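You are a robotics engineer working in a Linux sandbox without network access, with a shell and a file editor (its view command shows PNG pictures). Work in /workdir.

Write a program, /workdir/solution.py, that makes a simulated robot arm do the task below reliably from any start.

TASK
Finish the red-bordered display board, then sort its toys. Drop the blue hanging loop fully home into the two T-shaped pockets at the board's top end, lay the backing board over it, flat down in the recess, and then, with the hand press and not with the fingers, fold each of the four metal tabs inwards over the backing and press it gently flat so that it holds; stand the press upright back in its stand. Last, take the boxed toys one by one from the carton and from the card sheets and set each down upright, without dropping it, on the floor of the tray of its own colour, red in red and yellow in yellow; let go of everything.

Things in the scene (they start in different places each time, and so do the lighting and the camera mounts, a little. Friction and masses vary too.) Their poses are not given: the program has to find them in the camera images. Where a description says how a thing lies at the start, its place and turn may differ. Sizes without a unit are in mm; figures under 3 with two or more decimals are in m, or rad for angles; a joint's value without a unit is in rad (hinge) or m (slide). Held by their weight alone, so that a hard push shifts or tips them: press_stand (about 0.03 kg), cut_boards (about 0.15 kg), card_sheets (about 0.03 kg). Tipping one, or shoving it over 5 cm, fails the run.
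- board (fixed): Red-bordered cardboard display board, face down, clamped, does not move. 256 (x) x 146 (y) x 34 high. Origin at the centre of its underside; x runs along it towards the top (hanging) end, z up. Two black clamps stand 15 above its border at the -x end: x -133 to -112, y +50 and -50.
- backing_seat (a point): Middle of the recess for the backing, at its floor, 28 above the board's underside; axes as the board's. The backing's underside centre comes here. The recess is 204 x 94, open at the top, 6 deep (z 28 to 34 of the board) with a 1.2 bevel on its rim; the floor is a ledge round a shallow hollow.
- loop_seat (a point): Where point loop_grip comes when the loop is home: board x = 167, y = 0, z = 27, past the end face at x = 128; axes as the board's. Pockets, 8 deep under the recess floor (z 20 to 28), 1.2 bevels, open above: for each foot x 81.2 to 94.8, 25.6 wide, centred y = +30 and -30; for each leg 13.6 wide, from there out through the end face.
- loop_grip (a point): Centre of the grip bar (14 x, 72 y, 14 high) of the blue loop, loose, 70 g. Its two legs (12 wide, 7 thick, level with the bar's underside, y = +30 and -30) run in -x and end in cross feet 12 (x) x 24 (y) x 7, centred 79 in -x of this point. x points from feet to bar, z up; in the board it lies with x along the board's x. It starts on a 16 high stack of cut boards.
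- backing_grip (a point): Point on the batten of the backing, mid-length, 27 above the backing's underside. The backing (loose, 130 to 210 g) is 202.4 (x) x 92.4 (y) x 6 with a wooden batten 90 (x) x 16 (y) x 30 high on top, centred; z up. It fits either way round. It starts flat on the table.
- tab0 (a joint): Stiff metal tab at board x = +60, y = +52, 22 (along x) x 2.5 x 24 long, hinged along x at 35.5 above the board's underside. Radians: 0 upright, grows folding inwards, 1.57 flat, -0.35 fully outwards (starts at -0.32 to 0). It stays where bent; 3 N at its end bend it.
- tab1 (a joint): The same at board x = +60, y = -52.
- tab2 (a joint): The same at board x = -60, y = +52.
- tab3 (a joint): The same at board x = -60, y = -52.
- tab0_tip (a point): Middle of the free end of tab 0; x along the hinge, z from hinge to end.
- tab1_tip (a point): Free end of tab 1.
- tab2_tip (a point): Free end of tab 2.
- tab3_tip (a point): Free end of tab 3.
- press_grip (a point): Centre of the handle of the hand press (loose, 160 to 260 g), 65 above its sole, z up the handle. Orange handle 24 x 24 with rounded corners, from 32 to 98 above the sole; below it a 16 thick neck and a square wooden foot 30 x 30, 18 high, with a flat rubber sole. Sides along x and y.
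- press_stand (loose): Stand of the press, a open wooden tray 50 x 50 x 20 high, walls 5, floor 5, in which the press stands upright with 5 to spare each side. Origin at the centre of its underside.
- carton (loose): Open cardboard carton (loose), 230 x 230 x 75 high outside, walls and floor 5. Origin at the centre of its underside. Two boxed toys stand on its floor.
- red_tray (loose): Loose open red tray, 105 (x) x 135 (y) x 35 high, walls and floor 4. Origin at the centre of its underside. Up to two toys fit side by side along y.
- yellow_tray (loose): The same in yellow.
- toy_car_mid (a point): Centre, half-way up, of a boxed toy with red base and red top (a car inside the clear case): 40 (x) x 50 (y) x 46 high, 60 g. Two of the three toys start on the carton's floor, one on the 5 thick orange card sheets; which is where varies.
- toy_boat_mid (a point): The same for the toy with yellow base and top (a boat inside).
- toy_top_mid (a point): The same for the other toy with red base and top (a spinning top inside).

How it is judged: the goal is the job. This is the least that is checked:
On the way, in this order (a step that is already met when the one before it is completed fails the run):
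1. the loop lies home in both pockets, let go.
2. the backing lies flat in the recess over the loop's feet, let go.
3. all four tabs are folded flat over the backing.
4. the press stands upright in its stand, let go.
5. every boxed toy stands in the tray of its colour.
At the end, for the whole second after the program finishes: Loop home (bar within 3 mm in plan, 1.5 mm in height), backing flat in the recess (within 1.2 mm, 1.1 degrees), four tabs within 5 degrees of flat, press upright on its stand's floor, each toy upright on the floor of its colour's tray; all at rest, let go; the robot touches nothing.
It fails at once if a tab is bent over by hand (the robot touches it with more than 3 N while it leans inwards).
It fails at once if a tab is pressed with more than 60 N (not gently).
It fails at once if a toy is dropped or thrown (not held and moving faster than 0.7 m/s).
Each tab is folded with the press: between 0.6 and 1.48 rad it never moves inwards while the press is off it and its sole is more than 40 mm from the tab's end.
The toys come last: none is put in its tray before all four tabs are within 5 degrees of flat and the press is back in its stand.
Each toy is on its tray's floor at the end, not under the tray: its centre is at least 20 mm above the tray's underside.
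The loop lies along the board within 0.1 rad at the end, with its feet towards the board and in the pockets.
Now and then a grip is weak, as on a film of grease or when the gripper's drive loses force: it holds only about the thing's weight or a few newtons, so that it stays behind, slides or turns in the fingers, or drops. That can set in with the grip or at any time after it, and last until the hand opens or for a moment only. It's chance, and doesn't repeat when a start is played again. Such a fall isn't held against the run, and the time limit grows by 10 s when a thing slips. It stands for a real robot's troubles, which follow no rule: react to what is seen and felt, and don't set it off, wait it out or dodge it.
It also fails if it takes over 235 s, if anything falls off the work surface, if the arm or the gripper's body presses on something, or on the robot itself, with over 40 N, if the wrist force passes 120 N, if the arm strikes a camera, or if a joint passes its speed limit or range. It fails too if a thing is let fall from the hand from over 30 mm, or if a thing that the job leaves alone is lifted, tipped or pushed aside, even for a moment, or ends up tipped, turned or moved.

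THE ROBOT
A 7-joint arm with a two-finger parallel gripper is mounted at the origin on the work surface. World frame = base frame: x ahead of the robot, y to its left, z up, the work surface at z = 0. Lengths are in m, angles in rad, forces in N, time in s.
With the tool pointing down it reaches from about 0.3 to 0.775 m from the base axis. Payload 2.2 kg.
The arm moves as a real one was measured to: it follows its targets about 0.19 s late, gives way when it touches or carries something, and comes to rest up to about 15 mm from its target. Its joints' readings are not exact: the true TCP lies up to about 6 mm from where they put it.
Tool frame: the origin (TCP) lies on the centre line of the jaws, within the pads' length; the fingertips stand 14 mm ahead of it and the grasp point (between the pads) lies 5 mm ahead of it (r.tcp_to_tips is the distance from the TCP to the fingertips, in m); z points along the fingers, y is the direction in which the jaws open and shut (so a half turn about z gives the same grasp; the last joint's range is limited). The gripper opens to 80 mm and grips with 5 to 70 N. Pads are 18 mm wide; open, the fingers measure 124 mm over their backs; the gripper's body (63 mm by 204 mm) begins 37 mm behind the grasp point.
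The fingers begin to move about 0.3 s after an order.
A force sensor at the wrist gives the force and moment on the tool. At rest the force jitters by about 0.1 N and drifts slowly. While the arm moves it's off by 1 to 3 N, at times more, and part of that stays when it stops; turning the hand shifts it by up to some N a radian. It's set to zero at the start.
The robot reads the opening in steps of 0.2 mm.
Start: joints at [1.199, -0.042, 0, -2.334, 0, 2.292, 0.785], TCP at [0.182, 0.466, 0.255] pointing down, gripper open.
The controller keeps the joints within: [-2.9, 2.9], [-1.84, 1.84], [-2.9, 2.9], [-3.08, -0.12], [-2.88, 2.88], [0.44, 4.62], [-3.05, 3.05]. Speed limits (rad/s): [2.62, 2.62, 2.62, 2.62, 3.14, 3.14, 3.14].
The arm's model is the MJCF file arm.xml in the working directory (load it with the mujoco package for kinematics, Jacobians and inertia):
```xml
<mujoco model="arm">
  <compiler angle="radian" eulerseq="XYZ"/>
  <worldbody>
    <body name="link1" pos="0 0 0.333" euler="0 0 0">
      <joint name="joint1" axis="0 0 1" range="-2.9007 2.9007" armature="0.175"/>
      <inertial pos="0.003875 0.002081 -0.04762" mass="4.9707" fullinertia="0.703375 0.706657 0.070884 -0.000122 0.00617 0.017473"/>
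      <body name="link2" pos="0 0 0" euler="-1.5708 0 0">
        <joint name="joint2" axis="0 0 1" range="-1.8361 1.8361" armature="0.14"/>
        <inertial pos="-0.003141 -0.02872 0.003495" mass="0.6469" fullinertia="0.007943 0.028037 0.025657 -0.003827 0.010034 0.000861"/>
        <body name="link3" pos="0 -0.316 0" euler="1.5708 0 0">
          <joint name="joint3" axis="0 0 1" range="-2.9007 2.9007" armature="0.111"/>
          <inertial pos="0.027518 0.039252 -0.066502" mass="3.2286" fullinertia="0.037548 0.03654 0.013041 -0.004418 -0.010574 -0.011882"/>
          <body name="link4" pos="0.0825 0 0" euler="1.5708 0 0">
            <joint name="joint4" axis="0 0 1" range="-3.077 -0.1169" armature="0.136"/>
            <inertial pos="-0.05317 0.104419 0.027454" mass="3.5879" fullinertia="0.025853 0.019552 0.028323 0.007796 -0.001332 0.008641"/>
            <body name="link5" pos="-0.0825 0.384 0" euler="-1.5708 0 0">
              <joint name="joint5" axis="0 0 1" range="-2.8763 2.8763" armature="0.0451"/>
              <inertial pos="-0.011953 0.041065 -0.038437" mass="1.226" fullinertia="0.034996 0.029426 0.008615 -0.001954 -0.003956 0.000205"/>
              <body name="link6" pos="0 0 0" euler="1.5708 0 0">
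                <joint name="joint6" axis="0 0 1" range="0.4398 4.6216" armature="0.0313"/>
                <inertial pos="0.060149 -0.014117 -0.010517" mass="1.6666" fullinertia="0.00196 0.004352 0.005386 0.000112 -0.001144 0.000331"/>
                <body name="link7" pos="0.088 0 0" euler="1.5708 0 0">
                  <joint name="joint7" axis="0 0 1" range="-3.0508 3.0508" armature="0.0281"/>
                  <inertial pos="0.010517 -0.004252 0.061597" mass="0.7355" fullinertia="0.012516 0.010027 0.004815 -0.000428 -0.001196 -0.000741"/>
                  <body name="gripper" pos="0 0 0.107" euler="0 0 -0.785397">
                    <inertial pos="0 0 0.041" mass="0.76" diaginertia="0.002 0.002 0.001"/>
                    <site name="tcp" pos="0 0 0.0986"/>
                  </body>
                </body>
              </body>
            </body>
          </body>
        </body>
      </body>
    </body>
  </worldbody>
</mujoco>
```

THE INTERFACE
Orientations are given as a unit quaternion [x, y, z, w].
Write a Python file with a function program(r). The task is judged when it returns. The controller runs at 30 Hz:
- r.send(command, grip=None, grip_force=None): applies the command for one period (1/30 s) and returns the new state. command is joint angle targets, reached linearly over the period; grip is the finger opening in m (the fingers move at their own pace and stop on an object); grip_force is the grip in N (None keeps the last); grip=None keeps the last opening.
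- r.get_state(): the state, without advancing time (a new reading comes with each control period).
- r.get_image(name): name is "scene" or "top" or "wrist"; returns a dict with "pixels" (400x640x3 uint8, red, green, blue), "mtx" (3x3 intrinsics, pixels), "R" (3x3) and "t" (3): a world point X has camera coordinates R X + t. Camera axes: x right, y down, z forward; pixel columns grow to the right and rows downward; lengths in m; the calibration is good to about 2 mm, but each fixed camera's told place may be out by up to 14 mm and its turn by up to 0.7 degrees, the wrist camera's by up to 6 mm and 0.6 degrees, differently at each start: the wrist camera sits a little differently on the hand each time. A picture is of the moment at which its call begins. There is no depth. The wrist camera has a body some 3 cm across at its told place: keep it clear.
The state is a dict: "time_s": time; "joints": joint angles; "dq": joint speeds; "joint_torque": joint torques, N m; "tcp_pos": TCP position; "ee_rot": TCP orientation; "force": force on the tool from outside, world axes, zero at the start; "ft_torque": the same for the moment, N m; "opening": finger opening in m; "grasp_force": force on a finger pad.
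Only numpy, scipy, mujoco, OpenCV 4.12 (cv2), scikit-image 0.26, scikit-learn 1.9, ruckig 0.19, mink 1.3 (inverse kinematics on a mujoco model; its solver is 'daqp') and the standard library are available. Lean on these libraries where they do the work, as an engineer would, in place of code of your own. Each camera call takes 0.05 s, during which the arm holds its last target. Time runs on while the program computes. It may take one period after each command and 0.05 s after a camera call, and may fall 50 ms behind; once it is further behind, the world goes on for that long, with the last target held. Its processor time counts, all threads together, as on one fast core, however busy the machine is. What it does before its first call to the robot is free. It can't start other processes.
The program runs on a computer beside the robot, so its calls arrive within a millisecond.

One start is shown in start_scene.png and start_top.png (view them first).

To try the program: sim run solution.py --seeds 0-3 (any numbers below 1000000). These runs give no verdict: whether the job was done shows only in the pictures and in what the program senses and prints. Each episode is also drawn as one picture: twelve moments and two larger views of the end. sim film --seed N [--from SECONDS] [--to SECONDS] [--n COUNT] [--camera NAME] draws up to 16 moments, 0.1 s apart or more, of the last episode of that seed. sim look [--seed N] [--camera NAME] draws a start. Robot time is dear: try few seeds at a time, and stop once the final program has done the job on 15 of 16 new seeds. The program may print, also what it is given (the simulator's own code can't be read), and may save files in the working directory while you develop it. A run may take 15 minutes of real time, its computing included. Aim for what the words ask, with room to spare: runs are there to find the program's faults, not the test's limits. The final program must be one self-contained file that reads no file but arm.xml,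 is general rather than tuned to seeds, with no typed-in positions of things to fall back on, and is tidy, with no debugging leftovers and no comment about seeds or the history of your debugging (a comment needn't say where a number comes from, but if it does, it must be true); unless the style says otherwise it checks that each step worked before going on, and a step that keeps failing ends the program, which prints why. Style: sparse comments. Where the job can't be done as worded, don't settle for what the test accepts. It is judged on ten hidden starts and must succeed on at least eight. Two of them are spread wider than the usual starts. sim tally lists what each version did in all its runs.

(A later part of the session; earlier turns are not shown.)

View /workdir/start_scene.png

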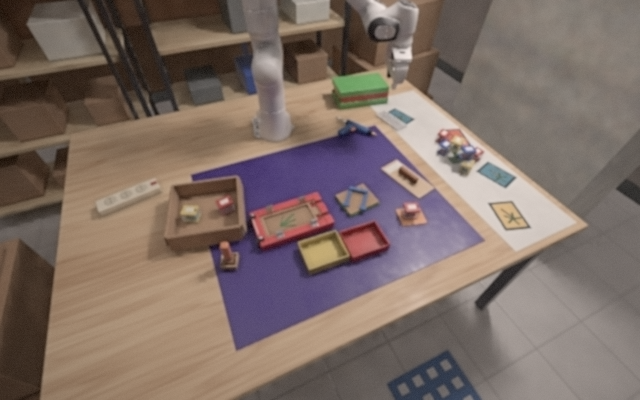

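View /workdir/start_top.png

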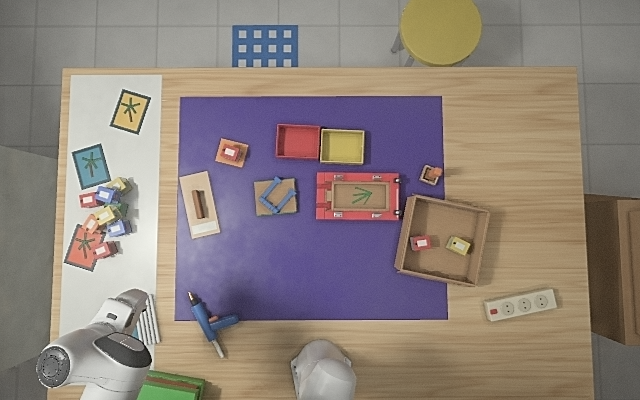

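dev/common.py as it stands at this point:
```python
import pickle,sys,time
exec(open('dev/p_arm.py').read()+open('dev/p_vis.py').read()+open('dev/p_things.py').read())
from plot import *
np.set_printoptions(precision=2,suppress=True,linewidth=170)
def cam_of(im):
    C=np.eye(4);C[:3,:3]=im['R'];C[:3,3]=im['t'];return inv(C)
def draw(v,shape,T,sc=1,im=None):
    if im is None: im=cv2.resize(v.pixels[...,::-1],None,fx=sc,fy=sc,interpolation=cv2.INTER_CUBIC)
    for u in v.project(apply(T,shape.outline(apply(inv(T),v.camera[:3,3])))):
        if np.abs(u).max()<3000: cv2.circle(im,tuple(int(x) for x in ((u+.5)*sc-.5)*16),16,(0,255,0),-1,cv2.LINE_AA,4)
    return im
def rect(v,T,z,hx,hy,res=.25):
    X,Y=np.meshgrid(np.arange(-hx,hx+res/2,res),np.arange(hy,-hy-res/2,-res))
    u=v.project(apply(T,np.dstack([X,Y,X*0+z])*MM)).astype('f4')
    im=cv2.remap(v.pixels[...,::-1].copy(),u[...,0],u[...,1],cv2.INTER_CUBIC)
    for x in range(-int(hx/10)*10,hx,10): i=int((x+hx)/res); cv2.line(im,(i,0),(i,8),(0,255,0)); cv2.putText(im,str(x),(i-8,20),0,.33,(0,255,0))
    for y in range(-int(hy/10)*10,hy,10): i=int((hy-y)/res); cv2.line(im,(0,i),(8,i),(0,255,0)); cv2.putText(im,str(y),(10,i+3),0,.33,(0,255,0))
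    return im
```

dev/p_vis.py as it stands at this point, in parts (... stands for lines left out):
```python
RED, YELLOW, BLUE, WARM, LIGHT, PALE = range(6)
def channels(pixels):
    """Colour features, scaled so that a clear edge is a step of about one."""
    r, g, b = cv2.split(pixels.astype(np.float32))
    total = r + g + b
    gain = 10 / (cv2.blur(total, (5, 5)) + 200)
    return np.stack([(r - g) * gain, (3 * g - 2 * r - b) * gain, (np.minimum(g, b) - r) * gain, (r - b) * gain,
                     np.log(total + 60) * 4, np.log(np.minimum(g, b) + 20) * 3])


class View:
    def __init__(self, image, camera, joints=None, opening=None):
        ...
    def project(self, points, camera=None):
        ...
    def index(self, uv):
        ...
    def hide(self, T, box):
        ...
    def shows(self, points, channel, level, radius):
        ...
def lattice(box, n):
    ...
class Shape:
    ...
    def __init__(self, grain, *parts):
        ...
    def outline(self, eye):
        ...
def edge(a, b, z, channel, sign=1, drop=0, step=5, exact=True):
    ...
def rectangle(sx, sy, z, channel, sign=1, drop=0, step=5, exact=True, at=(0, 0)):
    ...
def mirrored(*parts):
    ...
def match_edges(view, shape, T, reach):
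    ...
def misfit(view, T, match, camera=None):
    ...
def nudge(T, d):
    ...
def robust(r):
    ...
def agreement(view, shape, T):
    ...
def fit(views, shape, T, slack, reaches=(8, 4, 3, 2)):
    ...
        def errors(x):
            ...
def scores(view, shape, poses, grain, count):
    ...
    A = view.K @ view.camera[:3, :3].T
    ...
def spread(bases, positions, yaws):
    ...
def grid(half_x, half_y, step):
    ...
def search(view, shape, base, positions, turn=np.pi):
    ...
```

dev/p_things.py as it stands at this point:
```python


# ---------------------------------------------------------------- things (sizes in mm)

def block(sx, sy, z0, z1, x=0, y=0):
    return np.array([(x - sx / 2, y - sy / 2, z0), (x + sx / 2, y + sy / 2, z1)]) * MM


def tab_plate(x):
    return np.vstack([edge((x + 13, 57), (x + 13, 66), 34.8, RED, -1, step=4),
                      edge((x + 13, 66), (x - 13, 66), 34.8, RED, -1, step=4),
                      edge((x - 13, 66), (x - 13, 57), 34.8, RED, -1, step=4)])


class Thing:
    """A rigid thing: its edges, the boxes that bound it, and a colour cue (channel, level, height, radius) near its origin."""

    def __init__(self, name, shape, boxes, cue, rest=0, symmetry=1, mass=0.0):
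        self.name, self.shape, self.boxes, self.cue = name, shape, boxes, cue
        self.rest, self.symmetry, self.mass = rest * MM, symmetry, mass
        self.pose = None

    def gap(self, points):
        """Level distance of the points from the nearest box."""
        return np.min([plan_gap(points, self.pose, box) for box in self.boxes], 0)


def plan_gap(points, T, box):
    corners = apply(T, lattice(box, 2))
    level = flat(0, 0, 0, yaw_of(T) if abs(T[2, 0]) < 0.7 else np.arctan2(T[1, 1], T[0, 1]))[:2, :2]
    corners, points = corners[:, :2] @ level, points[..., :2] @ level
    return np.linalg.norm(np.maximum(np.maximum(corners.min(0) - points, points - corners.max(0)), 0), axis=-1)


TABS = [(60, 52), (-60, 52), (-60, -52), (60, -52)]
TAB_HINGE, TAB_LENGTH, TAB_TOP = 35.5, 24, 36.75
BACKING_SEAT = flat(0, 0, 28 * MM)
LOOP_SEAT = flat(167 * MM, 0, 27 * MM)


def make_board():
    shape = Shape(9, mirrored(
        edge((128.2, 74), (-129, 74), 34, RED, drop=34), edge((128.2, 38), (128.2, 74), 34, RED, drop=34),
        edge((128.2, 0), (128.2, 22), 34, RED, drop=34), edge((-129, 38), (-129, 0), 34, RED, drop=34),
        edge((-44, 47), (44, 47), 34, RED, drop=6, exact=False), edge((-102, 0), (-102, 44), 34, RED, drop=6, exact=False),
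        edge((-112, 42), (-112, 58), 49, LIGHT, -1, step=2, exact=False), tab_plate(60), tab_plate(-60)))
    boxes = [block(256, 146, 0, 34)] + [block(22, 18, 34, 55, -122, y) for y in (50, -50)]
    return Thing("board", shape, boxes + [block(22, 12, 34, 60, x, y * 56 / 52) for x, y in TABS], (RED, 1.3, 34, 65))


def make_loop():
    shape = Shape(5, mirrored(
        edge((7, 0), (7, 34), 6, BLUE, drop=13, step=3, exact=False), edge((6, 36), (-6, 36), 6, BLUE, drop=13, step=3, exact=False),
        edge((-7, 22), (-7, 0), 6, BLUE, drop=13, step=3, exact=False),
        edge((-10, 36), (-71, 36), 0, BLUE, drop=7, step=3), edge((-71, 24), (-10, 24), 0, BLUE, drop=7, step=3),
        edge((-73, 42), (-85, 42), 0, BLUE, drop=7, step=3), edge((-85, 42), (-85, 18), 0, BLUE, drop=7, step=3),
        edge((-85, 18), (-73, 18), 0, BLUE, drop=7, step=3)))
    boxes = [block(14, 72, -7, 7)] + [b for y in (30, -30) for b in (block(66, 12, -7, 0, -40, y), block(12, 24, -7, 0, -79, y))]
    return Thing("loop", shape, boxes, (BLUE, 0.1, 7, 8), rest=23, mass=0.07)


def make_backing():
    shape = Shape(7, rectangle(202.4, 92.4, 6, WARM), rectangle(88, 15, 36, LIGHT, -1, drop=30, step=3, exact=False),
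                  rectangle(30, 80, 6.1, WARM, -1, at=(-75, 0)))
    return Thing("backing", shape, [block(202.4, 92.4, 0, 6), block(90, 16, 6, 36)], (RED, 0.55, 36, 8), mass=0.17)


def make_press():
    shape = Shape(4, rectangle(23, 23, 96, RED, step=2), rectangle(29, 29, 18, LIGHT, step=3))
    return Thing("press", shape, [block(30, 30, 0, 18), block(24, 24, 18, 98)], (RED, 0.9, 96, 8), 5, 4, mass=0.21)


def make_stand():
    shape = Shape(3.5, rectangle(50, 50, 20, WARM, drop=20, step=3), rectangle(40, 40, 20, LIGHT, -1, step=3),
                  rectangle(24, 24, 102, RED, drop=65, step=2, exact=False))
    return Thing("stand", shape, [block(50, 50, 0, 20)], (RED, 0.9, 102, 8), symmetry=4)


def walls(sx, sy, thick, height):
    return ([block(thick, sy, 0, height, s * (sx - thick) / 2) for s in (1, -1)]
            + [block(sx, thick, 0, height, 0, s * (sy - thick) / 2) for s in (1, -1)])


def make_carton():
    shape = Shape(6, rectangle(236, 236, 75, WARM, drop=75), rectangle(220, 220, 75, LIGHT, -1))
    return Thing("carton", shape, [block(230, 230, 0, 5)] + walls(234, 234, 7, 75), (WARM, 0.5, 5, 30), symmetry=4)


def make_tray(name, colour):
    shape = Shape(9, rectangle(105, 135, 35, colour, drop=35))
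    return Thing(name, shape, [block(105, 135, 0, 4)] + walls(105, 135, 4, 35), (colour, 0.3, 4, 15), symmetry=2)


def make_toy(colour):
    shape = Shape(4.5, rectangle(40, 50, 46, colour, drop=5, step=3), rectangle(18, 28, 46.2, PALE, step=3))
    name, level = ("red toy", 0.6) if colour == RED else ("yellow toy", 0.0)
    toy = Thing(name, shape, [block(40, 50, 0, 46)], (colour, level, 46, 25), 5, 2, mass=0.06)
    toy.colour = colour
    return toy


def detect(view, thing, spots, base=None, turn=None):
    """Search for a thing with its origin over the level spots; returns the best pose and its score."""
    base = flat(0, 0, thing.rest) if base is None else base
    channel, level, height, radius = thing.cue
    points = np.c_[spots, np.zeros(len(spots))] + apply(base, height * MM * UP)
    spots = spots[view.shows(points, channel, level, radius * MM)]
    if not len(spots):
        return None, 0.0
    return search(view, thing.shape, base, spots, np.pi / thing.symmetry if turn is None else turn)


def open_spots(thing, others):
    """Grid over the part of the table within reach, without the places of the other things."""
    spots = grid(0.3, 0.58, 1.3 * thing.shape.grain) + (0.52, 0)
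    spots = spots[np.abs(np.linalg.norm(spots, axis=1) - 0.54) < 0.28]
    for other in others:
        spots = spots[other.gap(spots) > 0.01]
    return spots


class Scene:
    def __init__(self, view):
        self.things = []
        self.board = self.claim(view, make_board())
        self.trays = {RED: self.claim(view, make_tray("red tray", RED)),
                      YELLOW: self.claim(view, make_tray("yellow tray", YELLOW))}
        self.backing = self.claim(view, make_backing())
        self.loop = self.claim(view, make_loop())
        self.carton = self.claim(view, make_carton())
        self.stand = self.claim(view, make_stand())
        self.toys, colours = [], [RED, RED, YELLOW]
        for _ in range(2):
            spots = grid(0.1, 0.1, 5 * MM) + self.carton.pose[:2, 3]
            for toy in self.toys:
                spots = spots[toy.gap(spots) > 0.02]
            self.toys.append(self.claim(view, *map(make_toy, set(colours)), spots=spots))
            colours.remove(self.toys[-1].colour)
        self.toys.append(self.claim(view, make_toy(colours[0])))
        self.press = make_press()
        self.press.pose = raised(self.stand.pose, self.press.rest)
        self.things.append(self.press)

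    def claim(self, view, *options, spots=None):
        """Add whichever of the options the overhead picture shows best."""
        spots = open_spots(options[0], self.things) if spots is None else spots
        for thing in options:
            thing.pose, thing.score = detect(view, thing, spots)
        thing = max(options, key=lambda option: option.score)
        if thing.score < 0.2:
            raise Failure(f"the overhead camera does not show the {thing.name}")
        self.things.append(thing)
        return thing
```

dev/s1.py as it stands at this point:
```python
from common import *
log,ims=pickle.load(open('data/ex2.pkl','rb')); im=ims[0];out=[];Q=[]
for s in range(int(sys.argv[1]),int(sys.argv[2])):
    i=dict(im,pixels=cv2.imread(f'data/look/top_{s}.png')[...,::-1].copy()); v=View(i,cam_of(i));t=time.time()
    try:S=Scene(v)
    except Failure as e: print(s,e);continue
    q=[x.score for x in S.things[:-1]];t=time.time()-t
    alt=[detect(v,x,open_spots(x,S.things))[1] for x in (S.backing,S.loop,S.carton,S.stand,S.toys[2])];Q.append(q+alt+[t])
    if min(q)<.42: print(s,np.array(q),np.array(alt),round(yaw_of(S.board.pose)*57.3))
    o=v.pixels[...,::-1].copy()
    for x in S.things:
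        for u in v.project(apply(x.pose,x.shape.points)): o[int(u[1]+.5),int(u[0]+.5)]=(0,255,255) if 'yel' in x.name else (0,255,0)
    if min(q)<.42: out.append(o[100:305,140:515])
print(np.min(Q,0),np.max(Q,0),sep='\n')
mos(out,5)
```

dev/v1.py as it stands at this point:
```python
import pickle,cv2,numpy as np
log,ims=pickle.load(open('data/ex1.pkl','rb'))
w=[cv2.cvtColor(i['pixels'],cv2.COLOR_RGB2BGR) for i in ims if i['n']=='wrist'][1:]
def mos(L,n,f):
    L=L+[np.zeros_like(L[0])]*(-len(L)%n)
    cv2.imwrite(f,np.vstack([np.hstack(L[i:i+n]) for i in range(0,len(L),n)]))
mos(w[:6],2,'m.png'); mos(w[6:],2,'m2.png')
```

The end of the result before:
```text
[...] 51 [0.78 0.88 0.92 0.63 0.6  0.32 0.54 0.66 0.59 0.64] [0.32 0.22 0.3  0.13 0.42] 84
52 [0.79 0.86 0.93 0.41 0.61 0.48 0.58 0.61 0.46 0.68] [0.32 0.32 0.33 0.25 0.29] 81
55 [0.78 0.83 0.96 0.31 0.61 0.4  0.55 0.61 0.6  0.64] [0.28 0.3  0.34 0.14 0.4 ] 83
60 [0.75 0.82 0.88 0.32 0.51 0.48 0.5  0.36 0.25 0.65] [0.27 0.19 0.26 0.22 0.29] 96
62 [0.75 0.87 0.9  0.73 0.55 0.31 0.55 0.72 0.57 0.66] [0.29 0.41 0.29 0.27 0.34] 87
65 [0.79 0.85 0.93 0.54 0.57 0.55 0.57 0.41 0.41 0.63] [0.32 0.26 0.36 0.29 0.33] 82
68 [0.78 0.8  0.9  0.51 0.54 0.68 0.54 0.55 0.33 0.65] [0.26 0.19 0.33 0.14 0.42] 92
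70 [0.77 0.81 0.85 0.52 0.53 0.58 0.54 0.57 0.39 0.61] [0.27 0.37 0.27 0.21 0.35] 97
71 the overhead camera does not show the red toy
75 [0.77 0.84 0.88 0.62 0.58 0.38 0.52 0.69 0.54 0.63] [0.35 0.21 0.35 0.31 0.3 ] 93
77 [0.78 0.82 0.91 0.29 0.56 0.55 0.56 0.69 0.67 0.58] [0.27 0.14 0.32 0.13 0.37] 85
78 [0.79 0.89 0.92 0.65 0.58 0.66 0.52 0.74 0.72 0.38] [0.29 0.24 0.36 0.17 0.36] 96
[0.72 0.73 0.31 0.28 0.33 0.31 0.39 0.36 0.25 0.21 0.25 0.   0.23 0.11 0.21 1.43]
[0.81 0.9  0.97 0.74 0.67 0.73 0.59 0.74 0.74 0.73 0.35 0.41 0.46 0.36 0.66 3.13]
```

```bash
cd /workdir; ls dev data; cat > dev/s2.py <<'E'
from common import *
mos([cv2.resize(cv2.imread(f'data/look/top_{s}.png')[100:305,140:515],None,fx=1.3,fy=1.3) for s in (5,40,71,20,27,60,65,28,13)],3,'m2.png')
W=[]
for s in range(80):
    p=cv2.imread(f'data/look/top_{s}.png')[...,::-1].astype(float); W.append(np.r_[p.reshape(-1,3).mean(0)/p.mean(),np.median(p[5:40,20:200].reshape(-1,3),0)/np.median(p[5:40,20:200])])
W=np.array(W);print(W.min(0),W.mean(0),W.max(0),np.corrcoef(W.T)[[0,1,2],[3,4,5]],W[28])
E
python dev/s2.py
```

View /workdir/m2.png

```text
data:
ex1.pkl
ex2.pkl
look

dev:
a1.py
a2.py
b1.py
b2.py
b3.py
b4.py
c1.py
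common.py
ex1.py
ex2.py
ex2_body.py
fake.py
o.py
p_arm.py
p_things.py
p_vis.py
plot.py
s1.py
t1.py
v1.py
v2.py
[1.07 0.98 0.91 1.01 0.84 0.62] [1.09 0.99 0.93 1.03 1.02 0.95] [1.11 1.   0.94 1.15 1.06 0.98] [0.37 0.07 0.2 ] [1.08 0.99 0.93 1.02 1.01 0.95]
```

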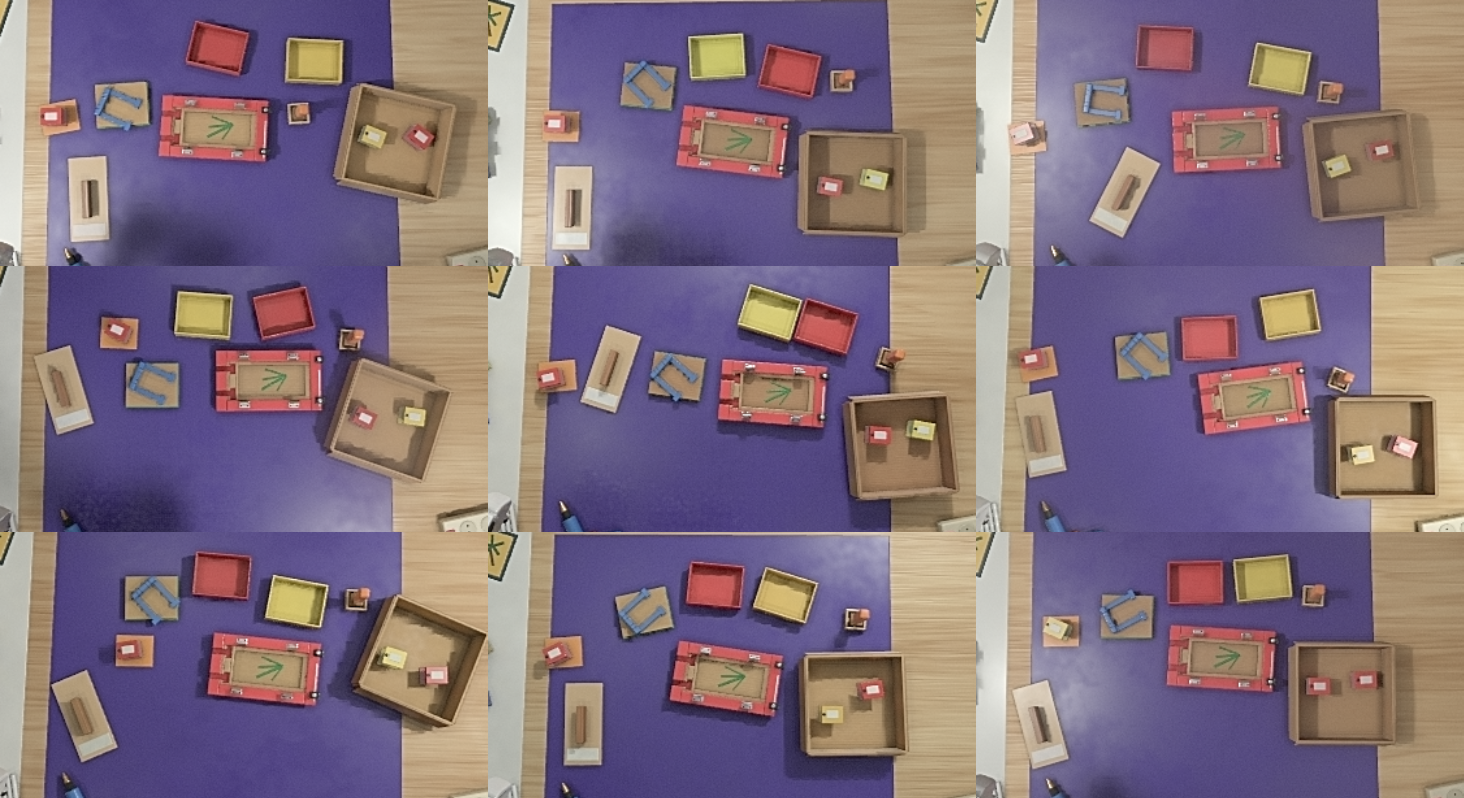

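```bash
cd /workdir; python - <<'E'
s=open('dev/p_vis.py').read()
s=s.replace("(3 * g - 2 * r - b) * gain","(2.7 * g - 1.2 * r - 1.5 * b) * gain")
open('dev/p_vis.py','w').write(s)
s=open('dev/p_things.py').read()
s=s.replace("(RED, 0.55, 36, 8)","(WARM, 0.4, 36, 8)").replace('("red toy", 0.6) if colour == RED else ("yellow toy", 0.0)','("red toy", 0.6) if colour == RED else ("yellow toy", 0.4)').replace("(colour, 0.3, 4, 15)","(colour, 0.6, 4, 15)").replace("(RED, 0.9, 102, 8)","(RED, 0.7, 102, 8)").replace("(RED, 0.9, 96, 8)","(RED, 0.7, 96, 8)")
i=s.index('def open_spots')
s=s[:i]+'''def open_spots(thing, others, room=0.01):
    """Grid over the part of the table within reach, without the places of the other things."""
    spots = grid(0.3, 0.58, 1.3 * thing.shape.grain) + (0.52, 0)
    spots = spots[np.abs(np.linalg.norm(spots, axis=1) - 0.54) < 0.28]
    for other in others:
        spots = spots[other.gap(spots) > room]
    return spots


class Scene:
    """The things with their rough poses, from the overhead view and, where that is unclear, the oblique one."""

    def __init__(self, views):
        self.views, self.things = views, []
        self.board = self.claim(make_board())
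        spots = grid(0.06, 0.06, 0.01) + self.board.pose[:2, 3]
        views[1].camera[:3, 3] += (self.board.pose - detect(views[1], self.board, spots)[0])[:3, 3]
        self.trays = {RED: self.claim(make_tray("red tray", RED), room=0.04),
                      YELLOW: self.claim(make_tray("yellow tray", YELLOW), room=0.04)}
        self.backing = self.claim(make_backing(), room=0.035)
        self.loop = self.claim(make_loop())
        self.toys = [self.claim(make_toy(colour), room=0.03) for colour in (YELLOW, RED, RED)]
        pairs = [(a.pose[:2, 3], b.pose[:2, 3]) for a, b in zip(self.toys, self.toys[1:] + self.toys[:1])]
        middle = np.mean(min(pairs, key=lambda pair: np.linalg.norm(pair[0] - pair[1])), 0)
        self.carton = self.claim(make_carton(), spots=middle + grid(0.045, 0.045, 0.004))
        self.stand = self.claim(make_stand(), room=0.02)
        self.press = make_press()
        self.press.pose = raised(self.stand.pose, self.press.rest)
        self.things.append(self.press)

    def claim(self, thing, room=0.01, spots=None):
        spots = open_spots(thing, self.things, room) if spots is None else spots
        thing.pose, thing.score = detect(self.views[0], thing, spots)
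        if thing.score < 0.42:
            pose, score = detect(self.views[1], thing, spots)
            if score > thing.score + 0.05:
                thing.pose, thing.score = pose, score
        if thing.score < 0.2:
            raise Failure(f"the fixed cameras do not show the {thing.name}")
        self.things.append(thing)
        return thing
'''
s=s.replace("        return None, 0.0","        return base, 0.0")
open('dev/p_things.py','w').write(s)
s=open('dev/s1.py').read()
s=s.replace("log,ims=pickle.load(open('data/ex2.pkl','rb'))","log,ims=pickle.load(open('data/ex1.pkl','rb'))").replace("try:S=Scene(v)","j=dict(ims[1],pixels=cv2.imread(f'data/look/scene_{s}.png')[...,::-1].copy())\n    try:S=Scene([v,View(j,cam_of(j))])").replace("<.42","<.45")
open('dev/s1.py','w').write(s)
E
for s in $(seq 0 79); do f=$(sim look --seed $s --camera scene | sed 's/picture: //'); mv $f data/look/scene_$s.png; done; python dev/s1.py 0 80
```

View /workdir/m.png

```text
1 [0.78 0.88 0.99 0.68 0.67 0.58 0.69 0.64 0.47 0.43] [0.33 0.15 0.31 0.29 0.35] 98
2 [0.8  0.84 0.98 0.69 0.57 0.54 0.68 0.36 0.5  0.48] [0.28 0.24 0.32 0.29 0.3 ] 81
10 [0.76 0.83 0.99 0.64 0.53 0.47 0.63 0.63 0.44 0.53] [0.26 0.22 0.36 0.23 0.32] 81
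11 [0.76 0.82 0.99 0.71 0.61 0.6  0.65 0.62 0.44 0.54] [0.29 0.2  0.29 0.22 0.29] 82
13 [0.76 0.85 0.97 0.43 0.5  0.46 0.68 0.65 0.57 0.54] [0.29 0.   0.34 0.16 0.29] 84
16 [0.78 0.86 0.99 0.47 0.61 0.42 0.66 0.57 0.22 0.58] [0.27 0.22 0.66 0.28 0.31] 88
19 [0.76 0.81 0.97 0.49 0.54 0.38 0.58 0.53 0.62 0.53] [0.29 0.   0.28 0.26 0.35] 81
20 [0.78 0.85 0.98 0.51 0.58 0.52 0.62 0.62 0.45 0.53] [0.29 0.26 0.31 0.27 0.3 ] 89
21 [0.75 0.73 0.98 0.64 0.48 0.55 0.67 0.67 0.67 0.43] [0.3  0.   0.3  0.21 0.26] 83
23 [0.78 0.79 0.96 0.63 0.6  0.58 0.67 0.55 0.38 0.53] [0.34 0.2  0.3  0.31 0.28] 80
24 [0.79 0.88 0.99 0.65 0.55 0.58 0.63 0.35 0.61 0.21] [0.27 0.   0.41 0.28 0.27] 88
25 [0.73 0.8  0.92 0.52 0.52 0.48 0.65 0.56 0.37 0.5 ] [0.32 0.25 0.32 0.2  0.32] 89
26 [0.73 0.86 0.99 0.64 0.57 0.64 0.65 0.61 0.45 0.49] [0.28 0.41 0.32 0.16 0.29] 91
27 [0.75 0.89 0.98 0.69 0.58 0.62 0.73 0.66 0.44 0.46] [0.32 0.19 0.38 0.24 0.26] 84
30 [0.76 0.87 0.98 0.5  0.56 0.46 0.63 0.42 0.68 0.51] [0.29 0.29 0.32 0.24 0.29] 92
32 [0.8  0.87 0.99 0.57 0.58 0.64 0.72 0.35 0.6  0.57] [0.35 0.14 0.29 0.27 0.27] 87
34 [0.74 0.77 0.97 0.4  0.52 0.58 0.65 0.63 0.31 0.55] [0.28 0.13 0.27 0.22 0.26] 90
35 [0.75 0.8  0.97 0.56 0.47 0.52 0.65 0.54 0.57 0.39] [0.31 0.   0.27 0.22 0.28] 98
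36 [0.76 0.81 0.97 0.71 0.58 0.61 0.69 0.6  0.38 0.55] [0.32 0.38 0.29 0.24 0.26] 86
39 [0.75 0.88 0.95 0.51 0.58 0.61 0.65 0.61 0.38 0.49] [0.32 0.   0.28 0.29 0.29] 87
49 [0.77 0.81 0.96 0.61 0.54 0.59 0.68 0.58 0.53 0.44] [0.3  0.13 0.28 0.33 0.27] 92
52 [0.79 0.86 0.98 0.41 0.61 0.39 0.68 0.6  0.48 0.58] [0.31 0.32 0.33 0.25 0.29] 81
55 [0.78 0.83 0.99 0.67 0.61 0.64 0.61 0.6  0.4  0.55] [0.31 0.3  0.34 0.21 0.31] 83
59 [0.78 0.86 0.97 0.67 0.53 0.49 0.68 0.55 0.44 0.56] [0.31 0.13 0.38 0.23 0.33] 86
60 the fixed cameras do not show the carton
65 the fixed cameras do not show the carton
68 [0.78 0.8  0.97 0.51 0.54 0.64 0.54 0.34 0.21 0.23] [0.26 0.19 0.46 0.26 0.28] 92
70 the fixed cameras do not show the carton
71 [0.72 0.71 0.97 0.56 0.47 0.57 0.57 0.31 0.58 0.22] [0.28 0.23 0.25 0.23 0.25] 92
75 [0.77 0.84 0.96 0.62 0.58 0.55 0.68 0.63 0.37 0.52] [0.35 0.21 0.35 0.31 0.3 ] 93
78 [0.79 0.89 0.98 0.65 0.58 0.43 0.72 0.73 0.66 0.52] [0.29 0.24 0.36 0.17 0.27] 96
[0.72 0.71 0.87 0.4  0.47 0.38 0.54 0.31 0.21 0.21 0.25 0.   0.25 0.16 0.24 1.32]
[0.81 0.9  0.99 0.74 0.67 0.67 0.74 0.74 0.75 0.59 0.36 0.41 0.66 0.36 0.39 3.19]
```

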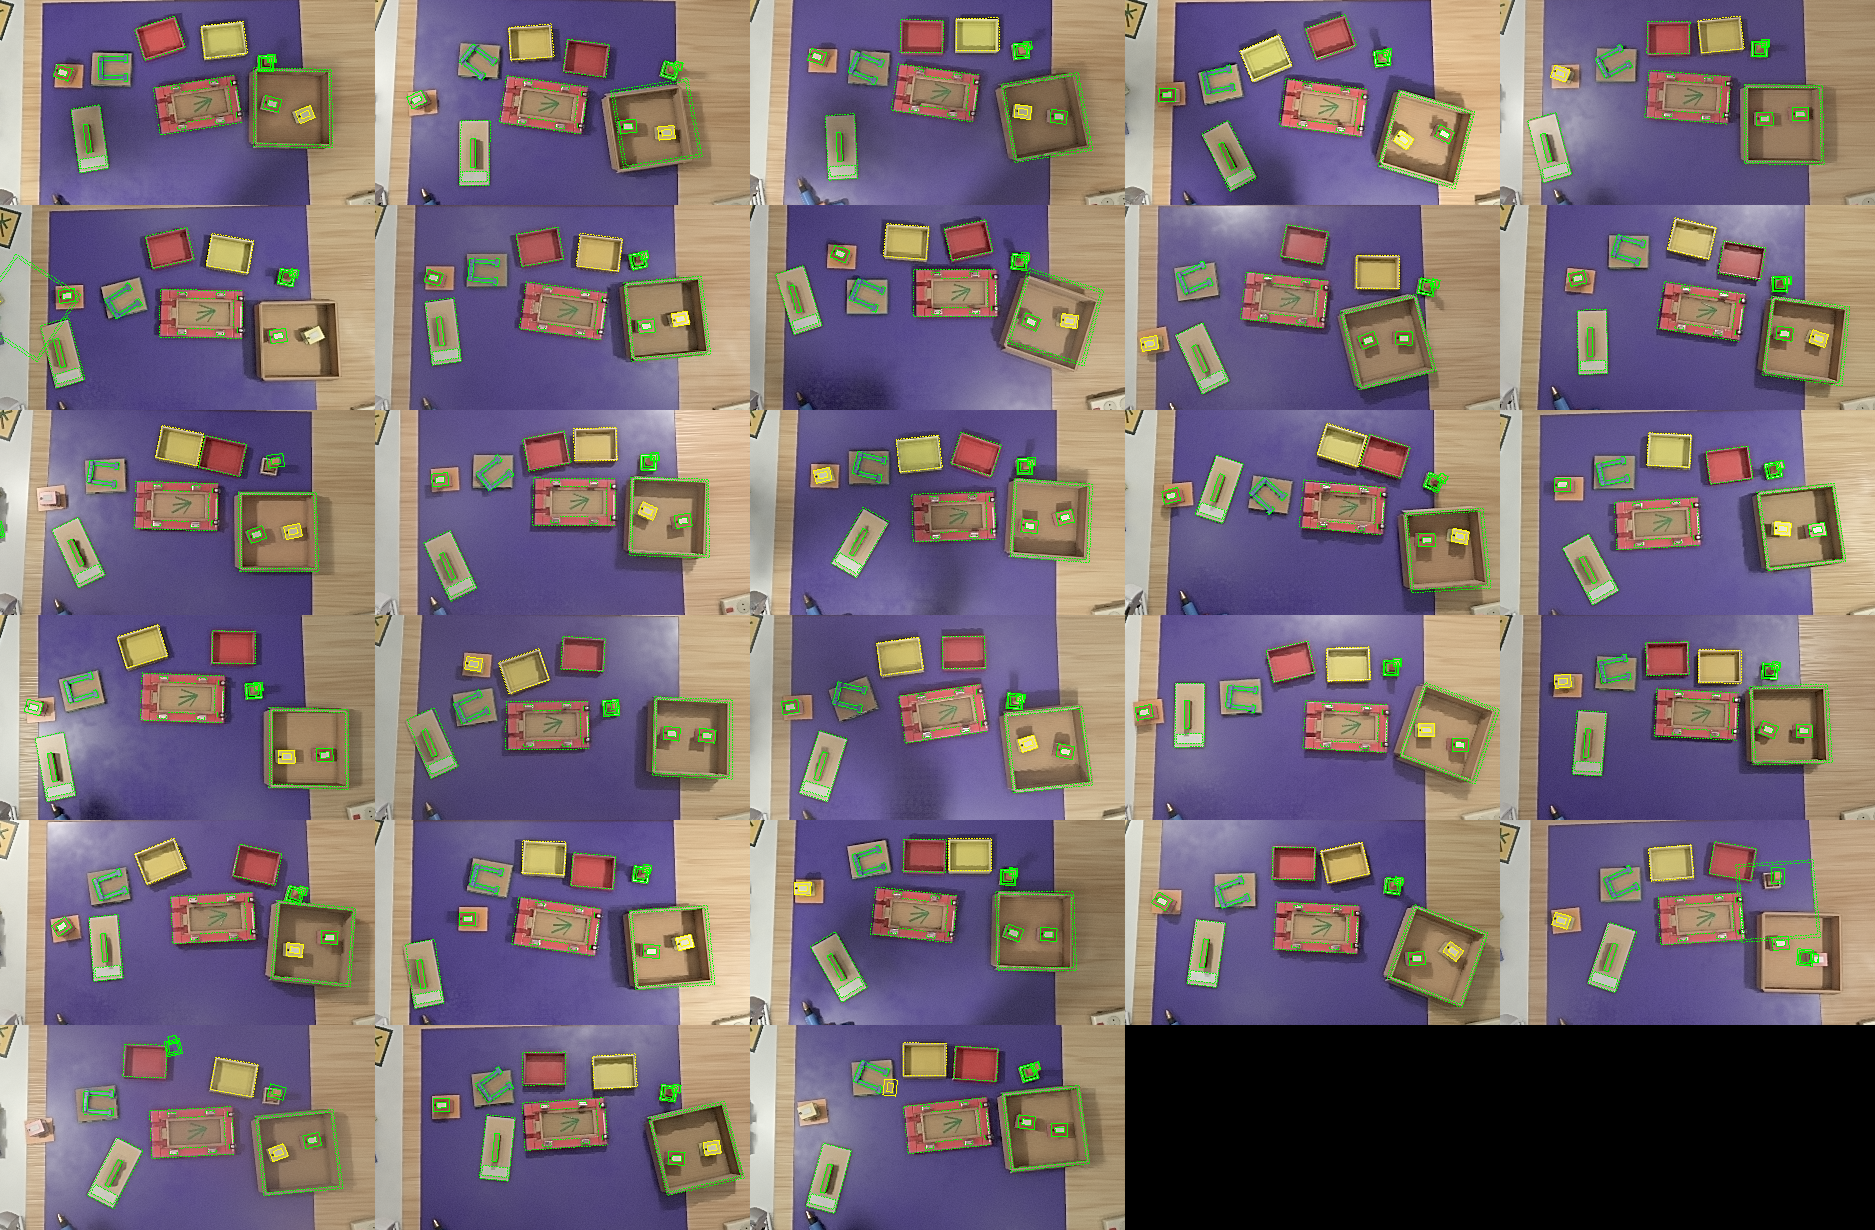

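```bash
cd /workdir; python - <<'E'
s=open('dev/p_things.py').read()
i=s.index('class Scene')
s=s[:i]+'''class Scene:
    """The things with their rough poses, from the overhead view. The toys are left to the wrist camera."""

    def __init__(self, view):
        self.view, self.things = view, []
        self.board = self.claim(make_board(), 0)
        self.trays = {RED: self.claim(make_tray("red tray", RED), 0.04),
                      YELLOW: self.claim(make_tray("yellow tray", YELLOW), 0.04)}
        self.loop = self.claim(make_loop(), 0.01)
        self.backing = self.claim(make_backing(), 0.035)
        self.carton = self.claim(make_carton(), 0.1)
        self.card = self.claim(make_card(), 0.04)
        self.stand = self.claim(make_stand(), 0.015)
        self.press = make_press()
        self.press.pose = raised(self.stand.pose, self.press.rest)
        self.things.append(self.press)

    def claim(self, thing, room):
        thing.pose, thing.score = detect(self.view, thing, open_spots(thing, self.things, room))
        if thing.score < 0.2:
            raise Failure(f"the overhead camera does not show the {thing.name}")
        self.things.append(thing)
        return thing
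'''
s=s.replace("grid(0.3, 0.58,","grid(0.3, 0.52,")
s=s.replace("Shape(6, rectangle(236, 236, 75, WARM, drop=75), rectangle(220, 220, 75, LIGHT, -1))","Shape(5, rectangle(236, 236, 75, WARM, drop=75), rectangle(220, 220, 75, LIGHT, -1),\n                  rectangle(220, 220, 5, LIGHT, step=12, exact=False))")
s=s.replace('''def make_tray(''','''def make_card():
    """The card sheets; the box includes the toy on them."""
    shape = Shape(6, rectangle(75, 90, 5, WARM), rectangle(75, 90, 5, RED))
    return Thing("card sheets", shape, [block(75, 90, 0, 51)], (WARM, 0.5, 5, 35), symmetry=2)


def make_tray(''')
open('dev/p_things.py','w').write(s)
s=open('dev/s1.py').read()
s=s.replace("Scene([v,View(j,cam_of(j))])","Scene(v)").replace("S.toys[2]","S.card").replace("(S.backing,S.loop,S.carton,S.stand,S.card)","(S.backing,S.loop,S.carton,S.card,S.stand)").replace("open_spots(x,S.things)","open_spots(x,S.things,{'carton':.1}.get(x.name,.035))").replace("<.45","<.43")
open('dev/s1.py','w').write(s)
E
python dev/s1.py 0 80
```

View /workdir/m.png

```text
1 [0.78 0.88 0.99 0.67 0.68 0.4  0.71 0.43] [0.25 0.   0.18 0.21 0.  ] 98
2 [0.8  0.84 0.98 0.57 0.69 0.36 0.45 0.48] [0.25 0.14 0.2  0.2  0.  ] 81
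3 [0.79 0.85 0.98 0.58 0.72 0.36 0.57 0.57] [0.26 0.21 0.18 0.26 0.  ] 89
5 [0.81 0.86 0.98 0.59 0.64 0.35 0.55 0.56] [0.24 0.   0.17 0.27 0.  ] 86
8 [0.79 0.87 0.98 0.6  0.53 0.38 0.46 0.55] [ 0.27  0.16  0.18  0.27 -0.04] 92
9 [0.78 0.83 0.98 0.61 0.68 0.37 0.69 0.56] [0.25 0.   0.18 0.21 0.  ] 96
10 [0.76 0.83 0.99 0.53 0.64 0.32 0.7  0.53] [0.24 0.19 0.15 0.28 0.  ] 81
11 [0.76 0.82 0.99 0.61 0.71 0.38 0.54 0.54] [0.28 0.   0.14 0.25 0.  ] 82
12 [0.8  0.85 0.99 0.58 0.58 0.41 0.66 0.57] [0.26 0.   0.15 0.21 0.  ] 84
14 [0.79 0.87 0.96 0.56 0.6  0.37 0.66 0.56] [0.26 0.2  0.17 0.28 0.  ] 94
15 [0.74 0.8  0.95 0.53 0.52 0.34 0.65 0.47] [0.25 0.16 0.19 0.22 0.  ] 80
18 [0.77 0.81 0.98 0.58 0.66 0.42 0.67 0.55] [0.25 0.21 0.19 0.32 0.23] 81
20 [0.78 0.85 0.98 0.58 0.51 0.29 0.7  0.53] [0.29 0.16 0.19 0.26 0.  ] 89
21 [0.75 0.73 0.98 0.48 0.64 0.49 0.47 0.43] [0.26 0.   0.18 0.24 0.  ] 83
23 [0.78 0.79 0.96 0.6  0.63 0.33 0.66 0.53] [0.26 0.2  0.18 0.29 0.  ] 80
24 [0.79 0.88 0.99 0.55 0.65 0.48 0.29 0.57] [0.22 0.   0.17 0.23 0.  ] 88
25 [0.73 0.8  0.92 0.52 0.52 0.37 0.63 0.5 ] [0.23 0.11 0.16 0.23 0.16] 89
26 [0.73 0.86 0.99 0.57 0.64 0.34 0.64 0.49] [0.26 0.18 0.2  0.26 0.  ] 91
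27 [0.75 0.89 0.98 0.58 0.69 0.31 0.51 0.46] [0.26 0.19 0.19 0.28 0.  ] 84
28 [0.79 0.88 0.96 0.58 0.58 0.39 0.56 0.55] [0.25 0.   0.17 0.2  0.  ] 80
31 [0.77 0.86 0.98 0.6  0.71 0.4  0.61 0.54] [0.28 0.28 0.18 0.22 0.  ] 87
32 [0.8  0.87 0.99 0.58 0.57 0.57 0.35 0.57] [0.28 0.14 0.19 0.22 0.14] 87
34 [0.74 0.77 0.97 0.52 0.4  0.27 0.58 0.55] [0.23 0.13 0.18 0.18 0.  ] 90
35 [0.75 0.8  0.97 0.47 0.56 0.51 0.47 0.39] [0.25 0.   0.17 0.19 0.  ] 98
36 [0.76 0.81 0.97 0.58 0.71 0.32 0.53 0.55] [0.3  0.14 0.17 0.24 0.  ] 86
38 [0.76 0.78 0.96 0.53 0.53 0.4  0.54 0.48] [0.26 0.18 0.18 0.29 0.  ] 91
39 [0.75 0.88 0.95 0.58 0.51 0.34 0.6  0.49] [0.26 0.   0.18 0.25 0.  ] 87
42 [0.76 0.82 0.94 0.5  0.54 0.4  0.64 0.52] [0.25 0.14 0.17 0.23 0.  ] 91
44 [0.78 0.84 0.98 0.65 0.64 0.36 0.55 0.56] [0.25 0.   0.16 0.26 0.  ] 100
45 [0.78 0.85 0.97 0.57 0.7  0.6  0.42 0.54] [0.24 0.   0.21 0.23 0.  ] 94
46 [0.78 0.86 0.99 0.63 0.68 0.29 0.67 0.54] [0.28 0.19 0.18 0.23 0.14] 92
49 [0.77 0.81 0.96 0.54 0.61 0.41 0.62 0.44] [0.24 0.   0.22 0.22 0.  ] 92
51 [0.78 0.88 0.98 0.6  0.63 0.32 0.62 0.54] [0.27 0.   0.17 0.24 0.  ] 84
52 [0.79 0.86 0.98 0.61 0.41 0.39 0.68 0.58] [0.26 0.   0.16 0.23 0.  ] 81
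54 [0.75 0.8  0.96 0.52 0.72 0.32 0.61 0.5 ] [0.27 0.17 0.15 0.26 0.  ] 91
55 [0.78 0.83 0.99 0.61 0.67 0.35 0.53 0.55] [0.24 0.17 0.2  0.31 0.  ] 83
56 [0.75 0.87 0.98 0.62 0.6  0.38 0.7  0.52] [0.25 0.   0.16 0.25 0.13] 94
59 [0.78 0.86 0.97 0.53 0.67 0.33 0.51 0.56] [0.27 0.   0.2  0.23 0.  ] 86
60 [0.75 0.82 0.97 0.51 0.36 0.35 0.57 0.5 ] [0.25 0.19 0.18 0.29 0.  ] 96
61 [0.79 0.87 0.98 0.57 0.65 0.41 0.58 0.59] [ 0.31  0.    0.19  0.23 -0.02] 92
62 [0.75 0.87 0.98 0.55 0.73 0.29 0.71 0.55] [0.28 0.   0.13 0.23 0.  ] 87
63 [0.77 0.78 0.97 0.58 0.7  0.35 0.43 0.54] [0.29 0.   0.18 0.22 0.02] 90
69 [0.75 0.78 0.96 0.52 0.52 0.33 0.62 0.5 ] [0.24 0.16 0.15 0.23 0.  ] 93
71 [0.72 0.71 0.97 0.47 0.56 0.44 0.34 0.49] [0.24 0.   0.16 0.2  0.  ] 92
75 [0.77 0.84 0.96 0.58 0.62 0.35 0.69 0.52] [0.27 0.   0.19 0.2  0.  ] 93
79 [0.73 0.73 0.94 0.55 0.59 0.51 0.36 0.52] [0.25 0.   0.18 0.25 0.  ] 80
[ 0.72  0.71  0.87  0.47  0.36  0.27  0.29  0.39  0.22  0.    0.13  0.18 -0.06  1.25]
[0.81 0.9  0.99 0.67 0.74 0.67 0.71 0.59 0.31 0.28 0.22 0.32 0.23 2.85]
```

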